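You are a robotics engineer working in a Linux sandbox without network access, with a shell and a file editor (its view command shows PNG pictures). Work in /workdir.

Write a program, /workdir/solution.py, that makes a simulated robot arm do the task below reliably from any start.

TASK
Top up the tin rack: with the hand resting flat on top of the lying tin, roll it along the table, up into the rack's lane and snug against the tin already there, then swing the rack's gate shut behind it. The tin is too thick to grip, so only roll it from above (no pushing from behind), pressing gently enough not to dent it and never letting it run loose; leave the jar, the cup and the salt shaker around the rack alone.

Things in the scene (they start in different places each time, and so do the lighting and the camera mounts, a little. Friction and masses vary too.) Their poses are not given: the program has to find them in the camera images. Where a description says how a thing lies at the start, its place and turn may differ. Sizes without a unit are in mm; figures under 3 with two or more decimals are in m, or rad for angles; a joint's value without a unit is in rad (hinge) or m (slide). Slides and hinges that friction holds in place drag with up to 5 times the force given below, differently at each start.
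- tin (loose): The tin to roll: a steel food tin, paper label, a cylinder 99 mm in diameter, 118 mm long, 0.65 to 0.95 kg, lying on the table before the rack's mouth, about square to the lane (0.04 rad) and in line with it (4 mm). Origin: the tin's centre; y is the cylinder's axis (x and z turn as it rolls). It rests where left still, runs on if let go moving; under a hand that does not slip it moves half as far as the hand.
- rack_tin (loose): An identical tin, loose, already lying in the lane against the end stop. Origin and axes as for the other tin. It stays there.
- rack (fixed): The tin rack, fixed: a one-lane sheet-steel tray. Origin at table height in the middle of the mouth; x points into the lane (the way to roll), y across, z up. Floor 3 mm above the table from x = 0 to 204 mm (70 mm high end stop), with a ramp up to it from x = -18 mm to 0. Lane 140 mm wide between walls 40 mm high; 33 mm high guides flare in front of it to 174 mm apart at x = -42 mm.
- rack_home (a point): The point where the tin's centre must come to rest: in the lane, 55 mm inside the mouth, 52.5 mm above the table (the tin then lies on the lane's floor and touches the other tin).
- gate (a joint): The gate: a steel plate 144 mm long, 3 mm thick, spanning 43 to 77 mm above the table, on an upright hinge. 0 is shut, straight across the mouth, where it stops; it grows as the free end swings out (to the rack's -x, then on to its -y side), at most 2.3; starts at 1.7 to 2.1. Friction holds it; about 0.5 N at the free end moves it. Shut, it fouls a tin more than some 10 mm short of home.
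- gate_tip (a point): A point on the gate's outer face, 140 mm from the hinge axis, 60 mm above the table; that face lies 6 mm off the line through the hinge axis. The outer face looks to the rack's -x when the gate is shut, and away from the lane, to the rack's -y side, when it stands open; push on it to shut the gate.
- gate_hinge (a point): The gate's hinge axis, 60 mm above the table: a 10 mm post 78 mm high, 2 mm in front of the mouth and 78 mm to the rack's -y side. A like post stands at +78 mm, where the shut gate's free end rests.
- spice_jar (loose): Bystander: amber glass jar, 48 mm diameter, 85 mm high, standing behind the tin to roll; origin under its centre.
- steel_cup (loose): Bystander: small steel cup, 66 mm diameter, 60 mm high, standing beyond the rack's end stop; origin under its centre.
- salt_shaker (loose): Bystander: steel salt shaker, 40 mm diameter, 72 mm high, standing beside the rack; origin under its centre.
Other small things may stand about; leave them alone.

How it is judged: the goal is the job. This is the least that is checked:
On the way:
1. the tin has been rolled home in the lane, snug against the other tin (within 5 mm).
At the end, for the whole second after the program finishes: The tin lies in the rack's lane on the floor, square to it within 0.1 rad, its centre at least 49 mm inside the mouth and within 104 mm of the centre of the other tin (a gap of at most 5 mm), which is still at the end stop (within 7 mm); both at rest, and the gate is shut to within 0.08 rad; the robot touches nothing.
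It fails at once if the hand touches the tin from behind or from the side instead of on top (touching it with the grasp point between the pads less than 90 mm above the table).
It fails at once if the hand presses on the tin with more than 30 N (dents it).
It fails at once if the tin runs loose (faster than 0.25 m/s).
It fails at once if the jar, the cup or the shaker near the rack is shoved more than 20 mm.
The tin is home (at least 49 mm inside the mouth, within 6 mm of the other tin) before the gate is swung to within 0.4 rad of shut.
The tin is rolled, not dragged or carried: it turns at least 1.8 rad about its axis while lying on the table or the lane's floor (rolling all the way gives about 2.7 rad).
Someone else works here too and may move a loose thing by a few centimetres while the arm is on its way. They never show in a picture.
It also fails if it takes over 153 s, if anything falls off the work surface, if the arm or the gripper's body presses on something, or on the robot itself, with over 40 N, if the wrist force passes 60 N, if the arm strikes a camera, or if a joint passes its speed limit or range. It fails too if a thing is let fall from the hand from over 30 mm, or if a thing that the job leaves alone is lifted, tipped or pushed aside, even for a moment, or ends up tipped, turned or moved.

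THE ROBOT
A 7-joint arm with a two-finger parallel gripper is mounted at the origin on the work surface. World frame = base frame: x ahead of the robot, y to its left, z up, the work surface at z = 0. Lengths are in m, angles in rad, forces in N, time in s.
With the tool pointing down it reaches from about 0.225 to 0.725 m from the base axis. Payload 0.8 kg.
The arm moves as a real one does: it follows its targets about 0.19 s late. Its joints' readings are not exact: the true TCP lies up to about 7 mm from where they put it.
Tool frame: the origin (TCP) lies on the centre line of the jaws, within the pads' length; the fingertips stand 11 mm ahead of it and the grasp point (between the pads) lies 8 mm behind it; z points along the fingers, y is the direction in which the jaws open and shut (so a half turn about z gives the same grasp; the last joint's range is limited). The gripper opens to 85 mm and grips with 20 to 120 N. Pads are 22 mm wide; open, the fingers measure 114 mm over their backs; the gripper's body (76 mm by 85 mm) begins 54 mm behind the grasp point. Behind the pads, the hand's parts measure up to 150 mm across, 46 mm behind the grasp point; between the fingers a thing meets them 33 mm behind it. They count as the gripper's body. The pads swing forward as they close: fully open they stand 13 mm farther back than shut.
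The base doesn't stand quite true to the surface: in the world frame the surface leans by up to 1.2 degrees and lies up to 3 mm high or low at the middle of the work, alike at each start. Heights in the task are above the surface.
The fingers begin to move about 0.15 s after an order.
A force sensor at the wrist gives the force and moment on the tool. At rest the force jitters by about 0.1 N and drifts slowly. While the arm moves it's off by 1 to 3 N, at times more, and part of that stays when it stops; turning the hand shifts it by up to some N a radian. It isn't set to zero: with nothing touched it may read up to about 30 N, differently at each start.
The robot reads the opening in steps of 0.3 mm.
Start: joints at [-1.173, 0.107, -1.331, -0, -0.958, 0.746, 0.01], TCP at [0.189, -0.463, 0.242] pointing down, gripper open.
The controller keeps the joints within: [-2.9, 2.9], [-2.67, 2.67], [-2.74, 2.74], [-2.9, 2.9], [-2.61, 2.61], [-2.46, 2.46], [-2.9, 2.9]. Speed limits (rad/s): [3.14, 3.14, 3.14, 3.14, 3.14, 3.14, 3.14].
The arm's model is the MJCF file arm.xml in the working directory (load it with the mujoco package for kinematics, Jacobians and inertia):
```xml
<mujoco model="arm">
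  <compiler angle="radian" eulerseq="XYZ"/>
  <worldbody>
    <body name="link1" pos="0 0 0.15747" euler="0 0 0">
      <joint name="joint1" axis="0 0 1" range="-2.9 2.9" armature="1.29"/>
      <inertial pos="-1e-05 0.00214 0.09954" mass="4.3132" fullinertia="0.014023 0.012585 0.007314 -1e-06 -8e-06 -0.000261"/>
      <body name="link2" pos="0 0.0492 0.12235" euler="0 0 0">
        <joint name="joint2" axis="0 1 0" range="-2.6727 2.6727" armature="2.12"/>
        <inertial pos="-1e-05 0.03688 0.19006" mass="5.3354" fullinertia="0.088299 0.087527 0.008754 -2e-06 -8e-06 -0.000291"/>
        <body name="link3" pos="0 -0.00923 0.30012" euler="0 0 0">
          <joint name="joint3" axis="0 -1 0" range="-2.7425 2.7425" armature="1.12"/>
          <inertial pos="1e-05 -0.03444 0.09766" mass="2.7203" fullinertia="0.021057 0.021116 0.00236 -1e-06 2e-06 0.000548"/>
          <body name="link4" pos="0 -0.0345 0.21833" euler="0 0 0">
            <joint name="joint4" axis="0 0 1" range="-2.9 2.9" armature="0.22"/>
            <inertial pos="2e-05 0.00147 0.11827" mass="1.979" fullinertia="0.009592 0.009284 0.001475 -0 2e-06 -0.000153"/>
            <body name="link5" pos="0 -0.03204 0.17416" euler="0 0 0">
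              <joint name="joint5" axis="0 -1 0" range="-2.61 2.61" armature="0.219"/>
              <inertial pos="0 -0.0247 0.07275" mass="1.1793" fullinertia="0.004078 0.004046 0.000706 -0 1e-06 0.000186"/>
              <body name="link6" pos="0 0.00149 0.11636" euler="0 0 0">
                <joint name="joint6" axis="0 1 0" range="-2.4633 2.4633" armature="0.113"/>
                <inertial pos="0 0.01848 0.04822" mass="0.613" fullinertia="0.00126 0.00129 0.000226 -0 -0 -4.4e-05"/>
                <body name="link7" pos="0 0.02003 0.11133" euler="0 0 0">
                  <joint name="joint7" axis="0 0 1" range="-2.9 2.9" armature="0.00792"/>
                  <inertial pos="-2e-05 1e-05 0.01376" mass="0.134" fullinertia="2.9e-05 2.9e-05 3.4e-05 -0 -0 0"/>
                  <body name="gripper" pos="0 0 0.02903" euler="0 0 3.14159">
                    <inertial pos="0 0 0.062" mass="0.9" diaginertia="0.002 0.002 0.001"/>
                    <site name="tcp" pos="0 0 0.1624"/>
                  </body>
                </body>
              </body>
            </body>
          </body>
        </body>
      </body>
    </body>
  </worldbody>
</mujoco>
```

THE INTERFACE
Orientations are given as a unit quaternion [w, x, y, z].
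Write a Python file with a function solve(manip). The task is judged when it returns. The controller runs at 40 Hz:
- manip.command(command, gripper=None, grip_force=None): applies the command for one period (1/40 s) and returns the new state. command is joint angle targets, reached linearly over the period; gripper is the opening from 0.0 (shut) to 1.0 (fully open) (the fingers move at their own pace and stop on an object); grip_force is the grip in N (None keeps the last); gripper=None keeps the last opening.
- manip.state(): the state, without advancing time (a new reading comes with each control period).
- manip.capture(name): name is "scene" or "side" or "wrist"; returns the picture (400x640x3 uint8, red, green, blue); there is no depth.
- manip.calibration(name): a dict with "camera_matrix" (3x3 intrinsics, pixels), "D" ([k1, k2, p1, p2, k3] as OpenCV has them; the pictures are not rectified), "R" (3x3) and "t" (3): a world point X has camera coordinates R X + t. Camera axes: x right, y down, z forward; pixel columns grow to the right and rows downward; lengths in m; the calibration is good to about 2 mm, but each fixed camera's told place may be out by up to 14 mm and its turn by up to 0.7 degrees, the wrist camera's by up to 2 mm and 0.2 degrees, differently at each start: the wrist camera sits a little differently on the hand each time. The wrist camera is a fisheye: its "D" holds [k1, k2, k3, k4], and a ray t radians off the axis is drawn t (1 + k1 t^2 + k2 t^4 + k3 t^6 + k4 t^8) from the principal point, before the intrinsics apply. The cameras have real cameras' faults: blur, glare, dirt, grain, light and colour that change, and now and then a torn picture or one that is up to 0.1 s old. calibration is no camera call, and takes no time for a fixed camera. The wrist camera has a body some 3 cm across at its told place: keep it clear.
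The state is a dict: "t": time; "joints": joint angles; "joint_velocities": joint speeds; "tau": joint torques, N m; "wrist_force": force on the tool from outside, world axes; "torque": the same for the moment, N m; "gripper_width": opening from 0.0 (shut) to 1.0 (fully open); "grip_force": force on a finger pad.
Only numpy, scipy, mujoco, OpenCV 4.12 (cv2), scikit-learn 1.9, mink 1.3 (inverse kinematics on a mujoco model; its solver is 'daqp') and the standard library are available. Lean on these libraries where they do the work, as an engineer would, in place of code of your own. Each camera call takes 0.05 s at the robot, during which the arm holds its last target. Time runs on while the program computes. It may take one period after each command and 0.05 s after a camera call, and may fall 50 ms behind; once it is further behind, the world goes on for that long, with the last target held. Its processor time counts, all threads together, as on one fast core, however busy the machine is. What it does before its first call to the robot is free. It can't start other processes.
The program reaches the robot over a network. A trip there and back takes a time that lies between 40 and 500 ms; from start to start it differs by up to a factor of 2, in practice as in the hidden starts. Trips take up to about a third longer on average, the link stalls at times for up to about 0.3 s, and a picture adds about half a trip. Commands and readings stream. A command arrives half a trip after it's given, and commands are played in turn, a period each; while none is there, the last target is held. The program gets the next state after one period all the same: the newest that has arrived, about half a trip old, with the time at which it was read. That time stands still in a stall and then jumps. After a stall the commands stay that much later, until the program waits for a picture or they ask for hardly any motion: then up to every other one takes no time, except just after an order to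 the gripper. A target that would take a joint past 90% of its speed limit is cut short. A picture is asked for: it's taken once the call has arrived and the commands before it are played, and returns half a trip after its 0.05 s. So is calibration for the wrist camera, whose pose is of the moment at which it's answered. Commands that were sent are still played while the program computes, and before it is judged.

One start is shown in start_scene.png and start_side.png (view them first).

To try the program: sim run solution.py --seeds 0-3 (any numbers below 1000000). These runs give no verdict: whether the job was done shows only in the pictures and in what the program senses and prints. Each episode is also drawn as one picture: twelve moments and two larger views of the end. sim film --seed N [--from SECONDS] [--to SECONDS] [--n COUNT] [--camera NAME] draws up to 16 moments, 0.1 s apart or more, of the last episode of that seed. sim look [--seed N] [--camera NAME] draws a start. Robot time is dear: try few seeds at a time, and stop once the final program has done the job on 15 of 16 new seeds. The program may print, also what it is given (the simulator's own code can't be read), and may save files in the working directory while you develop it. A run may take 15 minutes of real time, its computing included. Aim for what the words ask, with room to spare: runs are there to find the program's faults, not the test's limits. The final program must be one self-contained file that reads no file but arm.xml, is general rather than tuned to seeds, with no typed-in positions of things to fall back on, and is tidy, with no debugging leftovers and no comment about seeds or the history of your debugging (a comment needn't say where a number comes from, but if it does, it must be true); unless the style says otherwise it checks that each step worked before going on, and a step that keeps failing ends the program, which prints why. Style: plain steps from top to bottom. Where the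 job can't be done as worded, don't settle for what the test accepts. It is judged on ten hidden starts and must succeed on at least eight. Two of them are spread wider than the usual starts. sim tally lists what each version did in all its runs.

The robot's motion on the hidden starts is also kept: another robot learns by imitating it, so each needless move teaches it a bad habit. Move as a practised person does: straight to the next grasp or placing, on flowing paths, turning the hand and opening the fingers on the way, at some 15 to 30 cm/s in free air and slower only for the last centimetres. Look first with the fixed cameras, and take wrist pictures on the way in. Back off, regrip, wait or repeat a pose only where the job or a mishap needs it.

View /workdir/start_scene.png

View /workdir/start_side.png

```bash
cd /workdir; ls -la; sim --help; sim run --help; sim look --help; sim film --help; nproc; python -V
```

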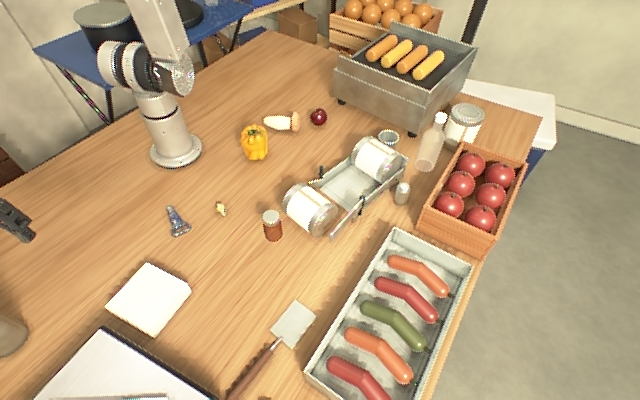

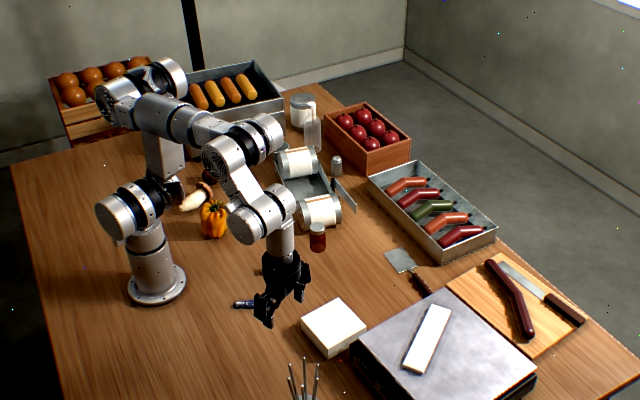

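```text
total 744
drwxr-xr-x  3 agent agent   4096 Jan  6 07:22 .
drwxr-xr-x 23 root  root    4096 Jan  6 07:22 ..
-rw-r--r--  1 agent agent   2409 Jan  1  1970 arm.xml
drwxr-xr-x  2 agent agent   4096 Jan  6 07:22 pics
-rw-r--r--  1 agent agent 393955 Jan  1  1970 start_scene.png
-rw-r--r--  1 agent agent 345659 Jan  1  1970 start_side.png
usage: sim [-h] {run,look,film,tally} ...

positional arguments:
  {run,look,film,tally}

options:
  -h, --help            show this help message and exit
usage: sim run [-h] [--seeds SEEDS] [--film] program

positional arguments:
  program

options:
  -h, --help     show this help message and exit
  --seeds SEEDS
  --film
usage: sim look [-h] [--seed SEED] [--camera CAMERA]

options:
  -h, --help       show this help message and exit
  --seed SEED
  --camera CAMERA
usage: sim film [-h] [--seed SEED] [--from START] [--to STOP] [--n N]
                [--camera CAMERA]

options:
  -h, --help       show this help message and exit
  --seed SEED
  --from START
  --to STOP
  --n N
  --camera CAMERA
4
Python 3.13.15
```

```bash
cd /workdir; for s in 1 2 3; do sim look --seed $s; done; sim look --seed 1 --camera wrist; ls -la pics; sim tally
```

```text
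picture: /workdir/pics/look_1.png
picture: /workdir/pics/look_2.png
picture: /workdir/pics/look_3.png
picture: /workdir/pics/look_4.png
total 1464
drwxr-xr-x 2 agent agent   4096 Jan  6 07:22 .
drwxr-xr-x 3 agent agent   4096 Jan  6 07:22 ..
-rw-r--r-- 1 agent agent 361791 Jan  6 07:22 look_1.png
-rw-r--r-- 1 agent agent 362766 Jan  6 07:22 look_2.png
-rw-r--r-- 1 agent agent 361592 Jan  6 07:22 look_3.png
-rw-r--r-- 1 agent agent 394054 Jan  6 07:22 look_4.png
no runs yet
```

View /workdir/pics/look_1.png

View /workdir/pics/look_2.png

View /workdir/pics/look_3.png

View /workdir/pics/look_4.png

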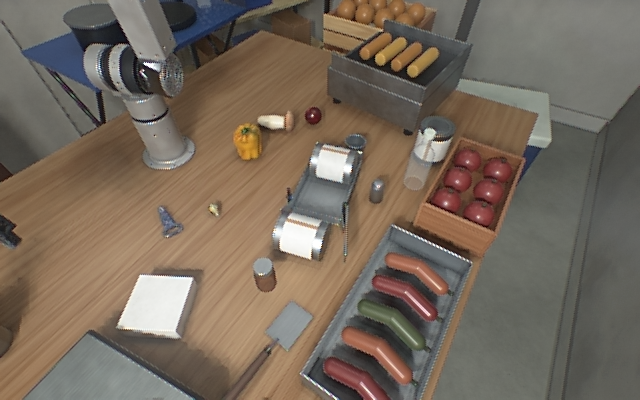

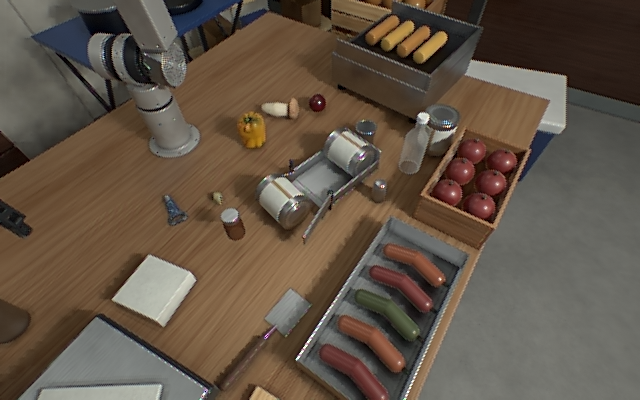

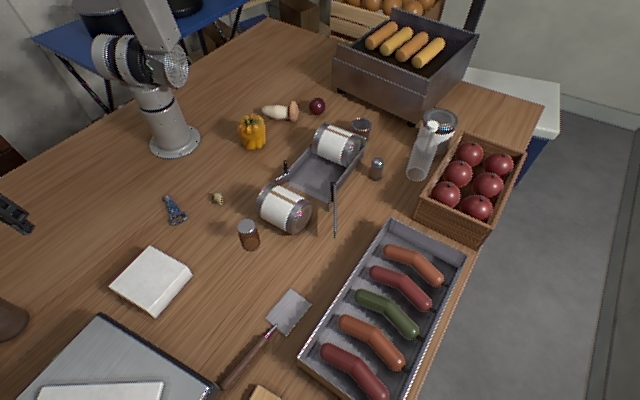

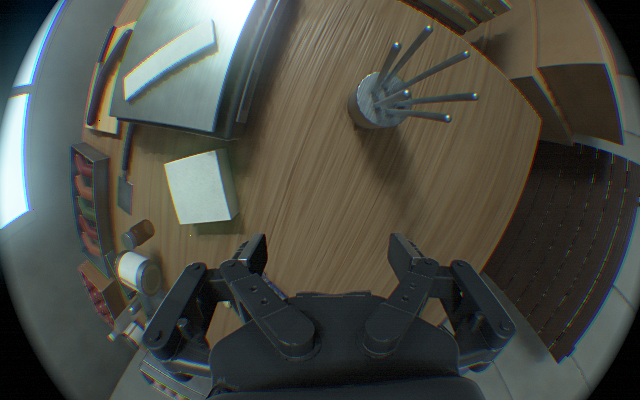

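```bash
cd /workdir; mkdir -p dev data; cat > dev/grab.py <<'E'
import pickle, time, numpy as np, glob
def solve(m):
    d={'s0':m.state()}
    for c in ('scene','side','wrist'):
        t=m.state()['t']; d[c]=m.capture(c); t1=m.state()['t']; d['cal_'+c]=m.calibration(c); print(c,t,t1,m.state()['t'])
    d['scene2']=m.capture('scene'); d['side2']=m.capture('side')
    np.set_printoptions(precision=4,suppress=True)
    print(d['s0']); 
    for c in ('scene','side','wrist'): print(c,d['cal_'+c])
    key=abs(int(d['cal_scene']['t'][0]*1e6))
    print('key',key)
    pickle.dump(d,open(f'data/start_{key}.pkl','wb'))
E
sim run dev/grab.py --seeds 0-1; ls data pics
```

```text
seed 0: ran (5.11 s)
  peaks (forces smoothed over 0.04 s; joint_speed as a share of its limit): {'wrist_N': 0.08, 'joint_speed': 0.0}
  printed:
    scene 0.0 0.4583 0.4583
    side 0.4583 1.1417 1.1417
    wrist 1.1417 1.8333 2.2417
    {'t': 0.0, 'joints': array([-1.1731,  0.1068, -1.3425,  0.0012, -0.9609,  0.746 ,  0.0101]), 'joint_velocities': array([ 0.0003, -0.0017,  0.001 ,  0.0014,  0.0014,  0.0016,  0.0002]), 'tau': array([  0.6493, -28.7216,  21.4996,  -0.7344,   1.6669,   0.1482,
             0.007 ]), 'wrist_force': array([  4.5406,   8.742 , -14.6437]), 'torque': array([ 0.2729, -0.0182,  0.0719]), 'grip_force': 0.0, 'gripper_width': 1.0002927400468384}
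    scene {'camera_matrix': array([[341.5 ,   0.  , 317.25],
           [  0.  , 341.5 , 204.75],
           [  0.  ,   0.  ,   1.  ]]), 'D': array([0.05, 0.  , 0.  , 0.  , 0.  ]), 'R': array([[ 0.8367,  0.5474, -0.0145],
           [ 0.4314, -0.6753, -0.5982],
           [-0.3372,  0.4943, -0.8012]]), 't': array([-0.4624, -0.1804,  1.127 ])}
    side {'camera_matrix': array([[590. ,   0. , 324.4],
           [  0. , 590. , 206.8],
           [  0. ,   0. ,   1. ]]), 'D': array([0., 0., 0., 0., 0.]), 'R': array([[ 0.8749, -0.4842,  0.003 ],
           [-0.3047, -0.5553, -0.7738],
           [ 0.3764,  0.6761, -0.6334]]), 't': array([-0.4755,  0.2191,  1.6165])}
    wrist {'camera_matrix': array([[213. ,   0. , 319.5],
           [  0. , 213.1, 199.5],
           [  0. ,   0. ,   1. ]]), 'D': array([-0.0129, -0.0052,  0.    ,  0.    ]), 'R': array([[-0.9259, -0.3778, -0.0004],
           [-0.3625,  0.888 ,  0.2828],
           [-0.1065,  0.262 , -0.9592]]), 't': array([0.0066, 0.4381, 0.5129])}
    key 462375
seed 1: ran (5.82 s)
  peaks (forces smoothed over 0.04 s; joint_speed as a share of its limit): {'wrist_N': 0.08, 'joint_speed': 0.0}
  printed:
    scene 0.0 0.5417 0.5417
    side 0.5417 1.2833 1.2833
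    wrist 1.2833 2.1083 2.6667
    {'t': 0.0, 'joints': array([-1.1731,  0.1068, -1.3425,  0.0012, -0.9609,  0.746 ,  0.0101]), 'joint_velocities': array([ 0.0005, -0.0012,  0.0036,  0.0026,  0.0016,  0.0005,  0.0006]), 'tau': array([  0.6503, -28.7141,  21.5032,  -0.7254,   1.6737,   0.1511,
             0.0068]), 'wrist_force': array([ 1.306 , -8.3233, -3.7758]), 'torque': array([ 0.0203, -0.0097,  0.0126]), 'grip_force': 0.0, 'gripper_width': 1.0002927400468384}
    scene {'camera_matrix': array([[341.5 ,   0.  , 317.25],
           [  0.  , 341.5 , 204.75],
           [  0.  ,   0.  ,   1.  ]]), 'D': array([0.05, 0.  , 0.  , 0.  , 0.  ]), 'R': array([[ 0.8447,  0.5352, -0.0067],
           [ 0.4111, -0.6567, -0.6322],
           [-0.3428,  0.5312, -0.7748]]), 't': array([-0.4742, -0.1736,  1.1064])}
    side {'camera_matrix': array([[590. ,   0. , 324.4],
           [  0. , 590. , 206.8],
           [  0. ,   0. ,   1. ]]), 'D': array([0., 0., 0., 0., 0.]), 'R': array([[ 0.8615, -0.5075, -0.0196],
           [-0.339 , -0.5458, -0.7663],
           [ 0.3782,  0.6667, -0.6422]]), 't': array([-0.4702,  0.2372,  1.6172])}
    wrist {'camera_matrix': array([[213. ,   0. , 319.5],
           [  0. , 213.1, 199.5],
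           [  0. ,   0. ,   1. ]]), 'D': array([-0.0129, -0.0052,  0.    ,  0.    ]), 'R': array([[-0.9259, -0.3778, -0.0004],
           [-0.3625,  0.888 ,  0.2828],
           [-0.1065,  0.262 , -0.9592]]), 't': array([0.0066, 0.4381, 0.5129])}
    key 474192
2 run
data:
start_462375.pkl
start_474192.pkl

pics:
look_1.png
look_2.png
look_3.png
look_4.png
```

```bash
cd /workdir; cat > dev/a1.py <<'E'
import pickle,numpy as np,cv2,mujoco
np.set_printoptions(precision=4,suppress=True)
m=mujoco.MjModel.from_xml_path('arm.xml');dd=mujoco.MjData(m)
ims=[]
for k in (462375,474192):
    d=pickle.load(open(f'data/start_{k}.pkl','rb'))
    dd.qpos[:]=d['s0']['joints'];mujoco.mj_kinematics(m,dd)
    Rt=dd.site_xmat[0].reshape(3,3);pt=dd.site_xpos[0]
    c=d['cal_wrist'];print(pt,Rt);print('cam in tool',Rt.T@(-c['R'].T@c['t']-pt));print(Rt.T@c['R'].T)
    row=[]
    for n in ('scene','side'):
        c=d['cal_'+n];print(n,-c['R'].T@c['t'])
        im=d[n][:,:,::-1].copy()
        for x in np.arange(0,0.9,.1):
            for y in np.arange(-.6,.6,.1):
                p=cv2.projectPoints(np.array([[x,y,0.]]),cv2.Rodrigues(c['R'])[0],c['t'],c['camera_matrix'],c['D'])[0].ravel()
                cv2.circle(im,tuple(p.astype(int)),2,(0,255,0) if abs(y)>.01 and abs(x-.5)>.01 else (0,0,255),-1)
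        row.append(im)
    ims.append(np.hstack(row))
    row=[cv2.resize(d[n][100:280,220:440,::-1],None,fx=3,fy=3,interpolation=cv2.INTER_CUBIC) for n in ('scene','side')]
    ims.append(np.hstack(row)[:,:1280])
cv2.imwrite('pics/a.png',np.vstack(ims))
E
python dev/a1.py
```

View /workdir/pics/a.png

```text
[ 0.1874 -0.458   0.2364] [[ 0.378  -0.9258 -0.0045]
 [-0.9257 -0.3781  0.014 ]
 [-0.0147 -0.0011 -0.9999]]
cam in tool [ 0.0684 -0.0061 -0.1326]
[[-0.0002 -0.9632 -0.2687]
 [ 1.     -0.0004  0.0006]
 [-0.0007 -0.2687  0.9632]]
scene [ 0.8448 -0.4258  0.7884]
side [-0.1257 -1.2015  1.1949]
[ 0.1874 -0.458   0.2364] [[ 0.3781 -0.9258 -0.0046]
 [-0.9257 -0.3781  0.014 ]
 [-0.0147 -0.0011 -0.9999]]
cam in tool [ 0.0684 -0.0061 -0.1326]
[[-0.0003 -0.9632 -0.2687]
 [ 1.     -0.0004  0.0006]
 [-0.0007 -0.2687  0.9632]]
scene [ 0.8512 -0.4479  0.7442]
side [-0.1261 -1.1874  1.2111]
```

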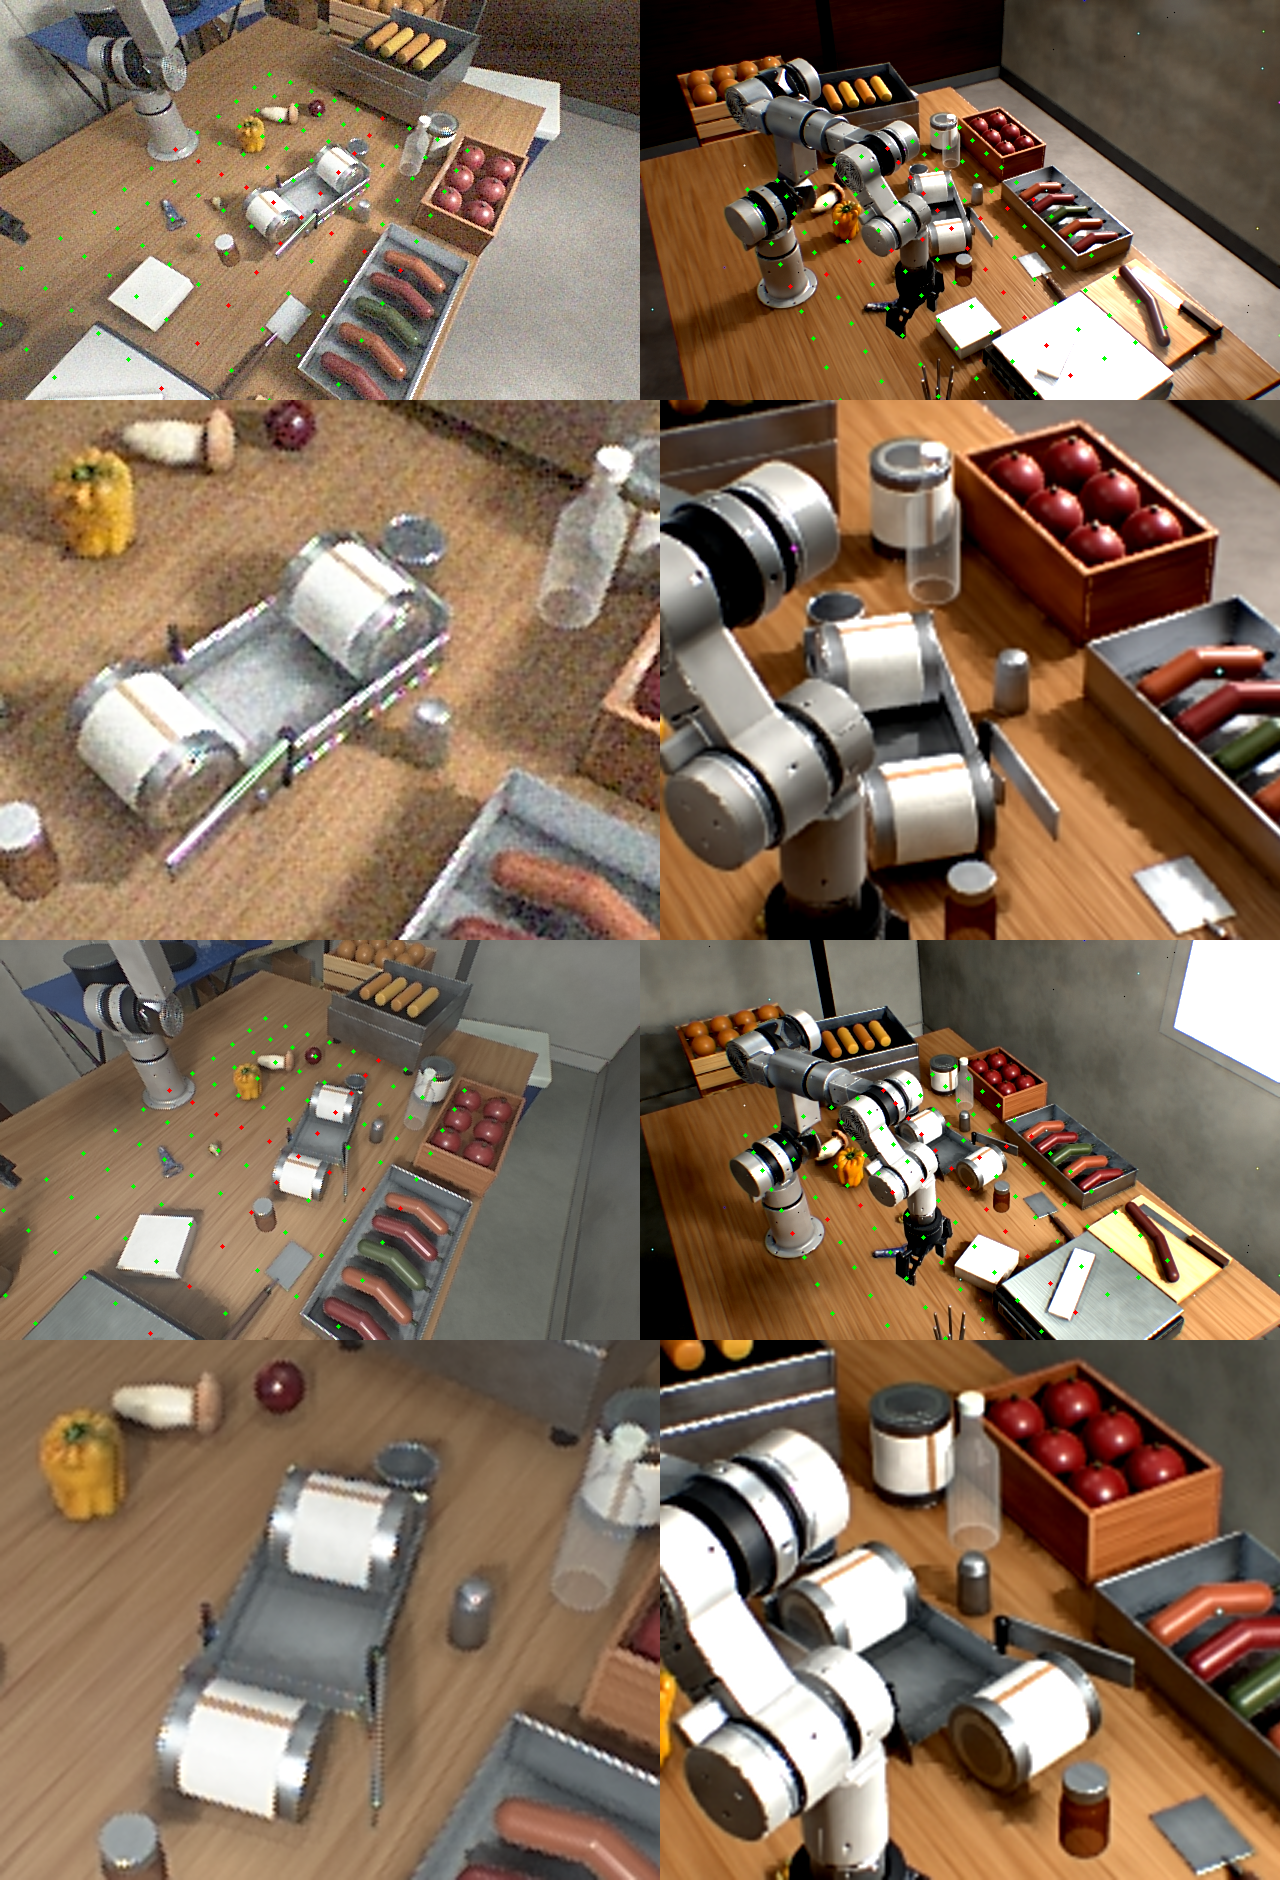

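```bash
cd /workdir; cat > dev/ik1.py <<'E'
import numpy as np,mujoco,mink
from scipy.optimize import least_squares
from scipy.spatial.transform import Rotation as Ro
np.set_printoptions(precision=3,suppress=True,linewidth=200)
m=mujoco.MjModel.from_xml_path('arm.xml');d=mujoco.MjData(m)
q0=np.array([-1.173, 0.107, -1.331, -0, -0.958, 0.746, 0.01])
lim=np.array([2.9,2.67,2.74,2.9,2.61,2.46,2.9])
def fk(q):
    d.qpos[:]=q;mujoco.mj_kinematics(m,d);return d.site_xpos[0].copy(),d.site_xmat[0].reshape(3,3).copy()
def RR(yaw,pitch):
    u=np.array([np.cos(yaw),np.sin(yaw),0]);up=np.array([0,0,1.])
    z=u*np.cos(pitch)-up*np.sin(pitch);x=u*np.sin(pitch)+up*np.cos(pitch)
    return np.c_[x,np.cross(z,x),z]
rng=np.random.default_rng(0)
for yaw in (1.2,1.6,2.1):
  for pit,p in ((.35,[.43,-.08,.11]),(.35,[.43,.07,.11]),(1.3,[.55,-.08,.06])):
    R=RR(yaw,pit);sol=[]
    for i in range(25):
        def f(q):
            pp,r=fk(q);return np.r_[(pp-p)*300,Ro.from_matrix(r@R.T).as_rotvec()*100,(q-q0)*[1,1,1,1,1,1,.3]]
        s=least_squares(f,np.clip(q0+rng.normal(size=7)*[.3,.3,.3,1.5,1,1,2],-lim+.01,lim-.01),bounds=(-lim,lim))
        if np.abs(s.fun[:6]).max()<.3 and not any(np.abs(s.x-x).max()<.1 for _,x in sol): sol.append((s.cost,s.x))
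    print(yaw,pit,p)
    for c,x in sorted(sol,key=lambda a:a[0])[:4]:
        fk(x);print('  %.1f'%c,x,d.xpos[3],d.xpos[5],d.xpos[6])
E
python dev/ik1.py
```

```text
1.2 0.35 [0.43, -0.08, 0.11]
  0.9 [-0.978  0.521 -1.693  0.913 -1.04   0.757 -2.401] [ 0.117 -0.101  0.54 ] [ 0.239 -0.38   0.285] [ 0.311 -0.344  0.201]
  5.1 [-0.69   1.03  -1.481 -2.029 -2.427  2.389  0.598] [ 0.224 -0.133  0.434] [ 0.407 -0.311  0.134] [ 0.344 -0.347  0.224]
  5.7 [-0.943  0.405 -1.876 -2.213  0.567 -1.166  0.703] [ 0.102 -0.072  0.556] [ 0.274 -0.335  0.319] [ 0.343 -0.346  0.226]
  9.3 [-0.707  2.335  1.193 -1.774 -2.61   1.664  1.894] [ 0.191 -0.11   0.072] [ 0.434 -0.355  0.264] [ 0.324 -0.337  0.232]
1.2 0.35 [0.43, 0.07, 0.11]
  1.2 [-0.77   0.289 -2.043  1.047 -1.05   0.549 -2.411] [ 0.089 -0.031  0.568] [ 0.244 -0.252  0.277] [ 0.311 -0.194  0.201]
  5.0 [-0.395  0.882 -1.818 -1.747 -2.575  2.443  0.465] [ 0.229 -0.052  0.471] [ 0.399 -0.155  0.129] [ 0.345 -0.199  0.222]
  5.3 [-0.698  0.136 -2.227 -2.044  0.508 -1.03   0.728] [0.057 0.005 0.577] [ 0.271 -0.201  0.318] [ 0.343 -0.196  0.226]
  11.7 [-0.41   2.598  1.648 -1.838 -2.61   1.87   2.153] [ 0.158 -0.025  0.023] [ 0.424 -0.169  0.276] [ 0.319 -0.186  0.23 ]
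1.2 1.3 [0.55, -0.08, 0.06]
  0.6 [-0.324  0.372 -1.473  0.281 -0.794  0.5   -1.601] [0.116 0.003 0.559] [ 0.451 -0.178  0.445] [ 0.513 -0.173  0.346]
  6.7 [-0.333  1.909  1.157  0.382 -2.448 -0.105 -1.259] [ 0.281 -0.055  0.18 ] [ 0.521 -0.206  0.459] [ 0.52  -0.175  0.347]
  6.7 [-0.341  0.298 -1.643 -2.851  0.357 -0.849  1.496] [0.096 0.008 0.567] [ 0.443 -0.119  0.433] [ 0.529 -0.138  0.357]
  9.9 [-0.289  1.849  0.621 -2.858 -2.61   1.794  1.744] [ 0.288 -0.044  0.197] [ 0.638 -0.152  0.338] [ 0.525 -0.137  0.357]
1.6 0.35 [0.43, -0.08, 0.11]
  0.9 [-0.813  0.755 -1.313  0.777 -1.032  1.009 -2.425] [ 0.17  -0.122  0.498] [ 0.359 -0.404  0.292] [ 0.423 -0.369  0.202]
  5.4 [-0.588  1.231 -1.071 -2.25  -2.223  2.314  0.664] [ 0.258 -0.124  0.38 ] [ 0.506 -0.307  0.136] [ 0.454 -0.36   0.225]
  7.1 [-0.615  1.955  0.431 -1.968 -2.61   1.484  1.372] [ 0.25  -0.128  0.167] [ 0.557 -0.371  0.216] [ 0.442 -0.358  0.232]
  11.2 [-0.566  1.254 -0.979  0.919  2.254 -2.252 -2.411] [ 0.262 -0.119  0.373] [ 0.481 -0.322  0.112] [ 0.424 -0.369  0.201]
1.6 0.35 [0.43, 0.07, 0.11]
  1.0 [-0.614  0.556 -1.638  0.891 -1.055  0.776 -2.404] [ 0.152 -0.059  0.535] [ 0.369 -0.279  0.285] [ 0.424 -0.219  0.201]
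  5.9 [-0.588  0.446 -1.816 -2.243  0.616 -1.156  0.696] [ 0.13  -0.039  0.551] [ 0.387 -0.227  0.32 ] [ 0.453 -0.209  0.226]
  8.9 [-0.655  2.415  1.388  1.59  -2.235  0.092 -1.146] [ 0.182 -0.09   0.055] [ 0.441 -0.331  0.231] [ 0.447 -0.22   0.197]
1.6 1.3 [0.55, -0.08, 0.06]
  0.7 [-0.313  0.472 -1.342  0.258 -0.81   0.616 -1.963] [ 0.142 -0.004  0.547] [ 0.483 -0.183  0.445] [ 0.545 -0.179  0.347]
  5.9 [-0.311  1.717  0.752  0.328 -2.563 -0.319 -1.714] [ 0.295 -0.053  0.236] [ 0.588 -0.215  0.451] [ 0.551 -0.18   0.346]
  8.0 [-0.28   1.159 -0.791 -2.873 -2.538  2.46   1.173] [ 0.275 -0.038  0.4  ] [ 0.628 -0.143  0.262] [ 0.56  -0.143  0.357]
  9.2 [-0.284  1.692  0.29  -2.876 -2.61   1.855  1.313] [ 0.297 -0.045  0.244] [ 0.666 -0.156  0.318] [ 0.557 -0.142  0.357]
2.1 0.35 [0.43, -0.08, 0.11]
  1.3 [-0.593  0.993 -0.909  0.597 -0.965  1.365 -2.54 ] [ 0.231 -0.107  0.444] [ 0.5   -0.362  0.299] [ 0.561 -0.337  0.203]
  6.2 [-0.432  1.425 -0.699 -2.484 -1.817  2.4    0.587] [ 0.286 -0.088  0.324] [ 0.595 -0.241  0.134] [ 0.586 -0.314  0.224]
  7.9 [-0.595  0.916 -1.076 -2.59   0.662 -1.594  0.534] [ 0.22  -0.1    0.463] [ 0.518 -0.311  0.317] [ 0.587 -0.314  0.223]
  10.7 [-0.402  1.391 -0.718  0.689  1.761 -2.46  -2.521] [ 0.287 -0.079  0.334] [ 0.565 -0.261  0.115] [ 0.562 -0.337  0.203]
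2.1 0.35 [0.43, 0.07, 0.11]
  1.2 [-0.403  0.835 -1.178  0.724 -1.031  1.105 -2.45 ] [ 0.22  -0.051  0.481] [ 0.515 -0.24   0.294] [ 0.562 -0.187  0.202]
  5.9 [-0.197  1.304 -0.932 -2.321 -2.123  2.306  0.66 ] [ 0.292 -0.017  0.359] [ 0.606 -0.093  0.135] [ 0.585 -0.164  0.225]
  7.1 [-0.398  0.748 -1.351 -2.445  0.678 -1.389  0.631] [ 0.204 -0.042  0.5  ] [ 0.522 -0.187  0.32 ] [ 0.585 -0.164  0.225]
  11.3 [-0.169  1.305 -0.881  0.853  2.108 -2.304 -2.427] [ 0.292 -0.009  0.359] [ 0.585 -0.115  0.113] [ 0.563 -0.187  0.202]
2.1 1.3 [0.55, -0.08, 0.06]
  0.8 [-0.266  0.579 -1.196  0.188 -0.814  0.748 -2.387] [ 0.169 -0.005  0.531] [ 0.521 -0.169  0.445] [ 0.585 -0.169  0.348]
```

```bash
cd /workdir; cat > dev/lib.py <<'E'
import cv2, mink, mujoco, numpy as np
from scipy.spatial.transform import Rotation, Slerp
DT=1/40
TIN_R,TIN_HALF,LABEL_HALF=.0495,.059,.039
UP=np.array([0,0,1.])
class View:
    def __init__(s,image,cal,fisheye=False):
        s.image=image;s.K=np.array(cal['camera_matrix']);s.D=np.array(cal['D']);s.R=np.array(cal['R']);s.t=np.array(cal['t']);s.fisheye=fisheye
        s.eye=-s.R.T@s.t
    def project(s,P):
        c=P@s.R.T+s.t
        if s.fisheye:
            r=np.hypot(c[...,0],c[...,1])+1e-9;t=np.arctan2(r,c[...,2])
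            k=t*np.polyval([*s.D[3::-1],1],t*t)/r
        else:
            r2=(c[...,0]**2+c[...,1]**2)/c[...,2]**2
            k=np.polyval([s.D[4],s.D[1],s.D[0],1],r2)/c[...,2]
        return c[...,:2]*k[...,None]*s.K.diagonal()[:2]+s.K[:2,2]
def sample(img,px):
    sh=px.shape[:-1]
    p=px.reshape(-1,2).astype(np.float32);n=len(p)
    p=np.vstack([p,np.zeros((-n%512,2),np.float32)]).reshape(-1,512,2)
    o=cv2.remap(img,p,None,cv2.INTER_LINEAR,borderMode=cv2.BORDER_REPLICATE)
    return o.reshape(-1,*img.shape[2:])[:n].reshape(*sh,*img.shape[2:])
def whiteness(image):
    f=cv2.GaussianBlur(image,(0,0),1).astype(np.float32)
    w=f.min(2)
    return w/np.percentile(w,99)
def tin_scores(view,white,xy,yaws):
    out=np.empty((len(yaws),len(xy)))
    C=np.c_[xy,np.full(len(xy),TIN_R)]
    for i,yaw in enumerate(yaws):
        u=np.array([np.cos(yaw),np.sin(yaw),0]);v=np.cross(UP,u)
        e=view.eye-C;face=np.arctan2(e@u,e[:,2])
        def ring(turns,ys,r=TIN_R):
            a=face[:,None]+np.array(turns)
            P=C[:,None]+r*(np.sin(a)[...,None]*u+np.cos(a)[...,None]*UP)
            return sample(white,view.project(P[:,:,None]+np.array(ys)[:,None]*v))
        lab=ring([-1,-.5,0,.5,1],[-.031,0,.031])
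        band=ring([-1,-.5,0,.5,1],[-.049,.049])
        rim=ring([-1.57,1.57],[-.025,0,.025],.058)
        sides=np.c_[lab[:,:,0].mean(1)-band[:,:,0].mean(1),lab[:,:,2].mean(1)-band[:,:,1].mean(1),
           lab[:,0].mean(1)-rim[:,0].mean(1),lab[:,-1].mean(1)-rim[:,1].mean(1)]
        out[i]=sides.mean(1)+sides.min(1)+.3*lab.mean((1,2))
    return out
def find_pair(view):
    white=whiteness(view.image)
    g=np.mgrid[0:.75:.008,-.6:.6:.008].reshape(2,-1).T
    r=np.linalg.norm(g,axis=1);g=g[(r>.2)&(r<.75)]
    top=sample(white,view.project(np.c_[g,np.full(len(g),.085)]))
    g=g[top>np.percentile(top,70)]
    yaws=np.arange(0,np.pi,np.pi/16)
    S=tin_scores(view,white,g,yaws)
    best=[]
    for yaw,s in zip(yaws,S):
        k=np.argsort(-s)[:150];u=np.array([np.cos(yaw),np.sin(yaw)])
        d=g[k][None]-g[k][:,None];al=d@u;ac=d@[-u[1],u[0]]
        tot=np.where((al>.18)&(al<.31)&(abs(ac)<.05),np.minimum(s[k][None],s[k][:,None])+s[k][None]+s[k][:,None],-9)
        i,j=np.unravel_index(tot.argmax(),tot.shape);best.append((tot[i,j],g[k[i]],g[k[j]],yaw))
    best.sort(key=lambda b:-b[0])
    return best
def hand_frame(yaw,pitch):
    u=np.array([np.cos(yaw),np.sin(yaw),0])
    z=u*np.cos(pitch)-UP*np.sin(pitch);x=u*np.sin(pitch)+UP*np.cos(pitch)
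    return np.c_[x,np.cross(z,x),z]
class Arm:
    def __init__(s,m):
        s.m=m;s.model=mujoco.MjModel.from_xml_path('arm.xml');s.data=mujoco.MjData(s.model)
        s.cfg=mink.Configuration(s.model);s.state=m.state();s.q=s.state['joints'].copy();s.cfg.update(s.q)
        s.task=mink.FrameTask('tcp','site',position_cost=1.,orientation_cost=.3)
        s.p,s.R=s.fk(s.q);s.log=[];s.grip=None
        s.limits=[mink.ConfigurationLimit(s.model)]
    def fk(s,q):
        s.data.qpos[:]=q;mujoco.mj_kinematics(s.model,s.data)
        return s.data.site_xpos[0].copy(),s.data.site_xmat[0].reshape(3,3).copy()
    def step(s,p,R):
        s.task.set_target(mink.SE3.from_rotation_and_translation(mink.SO3.from_matrix(R),p))
        for _ in range(2):
            s.cfg.integrate_inplace(mink.solve_ik(s.cfg,[s.task],1.,'daqp',damping=1e-6,limits=s.limits),1.)
        s.q=s.cfg.q;s.p,s.R=p.copy(),R
        s.state=s.m.command(s.q,gripper=s.grip)
        s.log.append((s.q.copy(),s.state))
        return s.state
    def move(s,p,R,T):
        p0=s.p.copy();sl=Slerp([0,1],Rotation.from_matrix([s.R,R]));n=int(T/DT)
        for i in range(1,n+1):
            x=i/n;x=x**3*(10-15*x+6*x*x);s.step(p0+(p-p0)*x,sl(x).as_matrix())
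    def hold(s,T):
        for i in range(int(T/DT)):s.step(s.p,s.R)
E
cat > dev/a2.py <<'E'
import sys,glob,pickle,time;sys.path.insert(0,'dev')
from lib import *
np.set_printoptions(precision=3,suppress=True)
for f in sorted(glob.glob('data/start_*')):
    d=pickle.load(open(f,'rb'))
    t=time.time();b=find_pair(View(d['scene'],d['cal_scene']));print(f,time.time()-t)
    for x in b[:8]:print('  ',x)
E
python dev/a2.py
```

```text
data/start_462375.pkl 0.4073028564453125
   (np.float64(2.6724435091018677), array([ 0.448, -0.064]), array([0.512, 0.168]), np.float64(1.3744467859455345))
   (np.float64(2.198119640350342), array([ 0.448, -0.064]), array([0.52 , 0.176]), np.float64(1.1780972450961724))
   (np.float64(1.8543865084648132), array([ 0.456, -0.056]), array([0.504, 0.168]), np.float64(1.5707963267948966))
   (np.float64(1.6690089106559753), array([ 0.432, -0.064]), array([0.528, 0.168]), np.float64(0.9817477042468103))
   (np.float64(1.491372287273407), array([ 0.512, -0.52 ]), array([ 0.36 , -0.368]), np.float64(2.356194490192345))
   (np.float64(1.4778443574905396), array([ 0.344, -0.36 ]), array([ 0.624, -0.272]), np.float64(0.19634954084936207))
   (np.float64(1.462748646736145), array([0.56 , 0.008]), array([0.512, 0.184]), np.float64(1.7671458676442586))
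   (np.float64(1.4105404615402222), array([ 0.512, -0.52 ]), array([ 0.368, -0.368]), np.float64(2.1598449493429825))
data/start_474192.pkl 0.27491283416748047
   (np.float64(2.772574305534363), array([ 0.568, -0.072]), array([0.504, 0.184]), np.float64(1.7671458676442586))
   (np.float64(2.497464597225189), array([ 0.56 , -0.072]), array([0.496, 0.184]), np.float64(1.9634954084936207))
   (np.float64(2.1627185344696045), array([ 0.56 , -0.072]), array([0.512, 0.184]), np.float64(1.5707963267948966))
   (np.float64(1.8634576797485352), array([ 0.456, -0.352]), array([ 0.56 , -0.072]), np.float64(1.3744467859455345))
   (np.float64(1.728241205215454), array([ 0.448, -0.36 ]), array([ 0.576, -0.088]), np.float64(1.1780972450961724))
   (np.float64(1.655312716960907), array([ 0.424, -0.36 ]), array([ 0.576, -0.096]), np.float64(0.9817477042468103))
   (np.float64(1.6377822160720825), array([ 0.4  , -0.368]), array([ 0.584, -0.12 ]), np.float64(0.7853981633974483))
   (np.float64(1.5595340132713318), array([ 0.568, -0.064]), array([0.464, 0.176]), np.float64(2.1598449493429825))
```

```bash
cd /workdir; cat > dev/e1_body.py <<'E'
import pickle
def solve(m):
    arm=Arm(m);d={}
    d['scene']=m.capture('scene');d['cal_scene']=m.calibration('scene')
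    d['side']=m.capture('side');d['cal_side']=m.calibration('side')
    d['cal_wrist']=m.calibration('wrist');d['s0']=m.state()
    _,a,b,_=find_pair(View(d['scene'],d['cal_scene']))[0]
    if a[1]>b[1]:a,b=b,a
    yaw=np.arctan2(*(b-a)[::-1]);u=np.array([np.cos(yaw),np.sin(yaw),0]);T=np.r_[a,0]
    print(a,b,yaw)
    p0=arm.p.copy();y0=np.arctan2(arm.R[1,0],arm.R[0,0]);p1=T-.04*u+.17*UP;res=hand_frame(y0,np.pi/2).T@arm.R;rv=Rotation.from_matrix(res).as_rotvec()
    n=110
    for i in range(1,n+1):
        x=i/n;x=x**3*(10-15*x+6*x*x)
        arm.step(p0+(p1-p0)*x,hand_frame(y0+(yaw-y0)*x,np.pi/2+(.9-np.pi/2)*x)@Rotation.from_rotvec(rv*(1-x)).as_matrix())
    d['views']=[]
    def snap():
        arm.hold(.3);im=m.capture('wrist');c=m.calibration('wrist');d['views'].append((im,c,m.state(),m.capture('scene')))
    snap()
    arm.move(T-.05*u+.15*UP,hand_frame(yaw,.55),1.);snap()
    arm.grip=.4
    arm.move(T-.02*u+.14*UP,hand_frame(yaw,.38),1.);snap()
    d['log']=arm.log
    key=abs(int(d['cal_scene']['t'][0]*1e6));print('key',key,arm.q)
    pickle.dump(d,open(f'data/start_{key}.pkl','wb'))
E
cat dev/lib.py dev/e1_body.py > dev/e1.py; sim run dev/e1.py --seeds 0-3; ls pics
```

```text
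seed 0: ran (14.17 s, 0.17 s of it while the program computed)
  peaks (forces smoothed over 0.04 s; joint_speed as a share of its limit): {'wrist_N': 0.53, 'joint_speed': 0.52}
  printed:
    [ 0.448 -0.064] [0.512 0.168] 1.3016288340091962
    key 462375 [-0.9157716   0.51727234 -1.57861736  0.88913084 -1.02186914  0.85171636
     -2.33269987]
seed 1: ran (15.44 s, 0.2 s of it while the program computed)
  peaks (forces smoothed over 0.04 s; joint_speed as a share of its limit): {'wrist_N': 0.96, 'joint_speed': 0.57}
  printed:
    [ 0.568 -0.072] [0.504 0.184] 1.815774989921761
    key 474192 [-0.60234935  1.17897348 -0.5692772   0.8998827  -0.78149343  1.45758723
     -2.16216887]
seed 2: ran (15.24 s, 0.19 s of it while the program computed)
  peaks (forces smoothed over 0.04 s; joint_speed as a share of its limit): {'wrist_N': 0.63, 'joint_speed': 0.52}
  printed:
    [ 0.472 -0.024] [0.52  0.224] 1.3796118671978823
    key 463670 [-0.80390573  0.54704994 -1.53969719  0.91367978 -1.00556272  0.85064248
     -2.30615148]
seed 3: ran (15.92 s, 0.2 s of it while the program computed)
  peaks (forces smoothed over 0.04 s; joint_speed as a share of its limit): {'wrist_N': 0.72, 'joint_speed': 0.56}
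  printed:
    [ 0.488 -0.048] [0.48  0.224] 1.6001996149989017
    key 462682 [-0.73010834  0.77060661 -1.19728934  0.85188244 -0.98100764  1.05234672
     -2.29764251]
seed 0 drawn, picture: /workdir/pics/film_6_0.png
seed 1 drawn, picture: /workdir/pics/film_6_1.png
seed 2 drawn, picture: /workdir/pics/film_6_2.png
seed 3 drawn, picture: /workdir/pics/film_6_3.png
4 run
a.png
film_6_0.png
film_6_1.png
film_6_2.png
film_6_3.png
look_1.png
look_2.png
look_3.png
look_4.png
```

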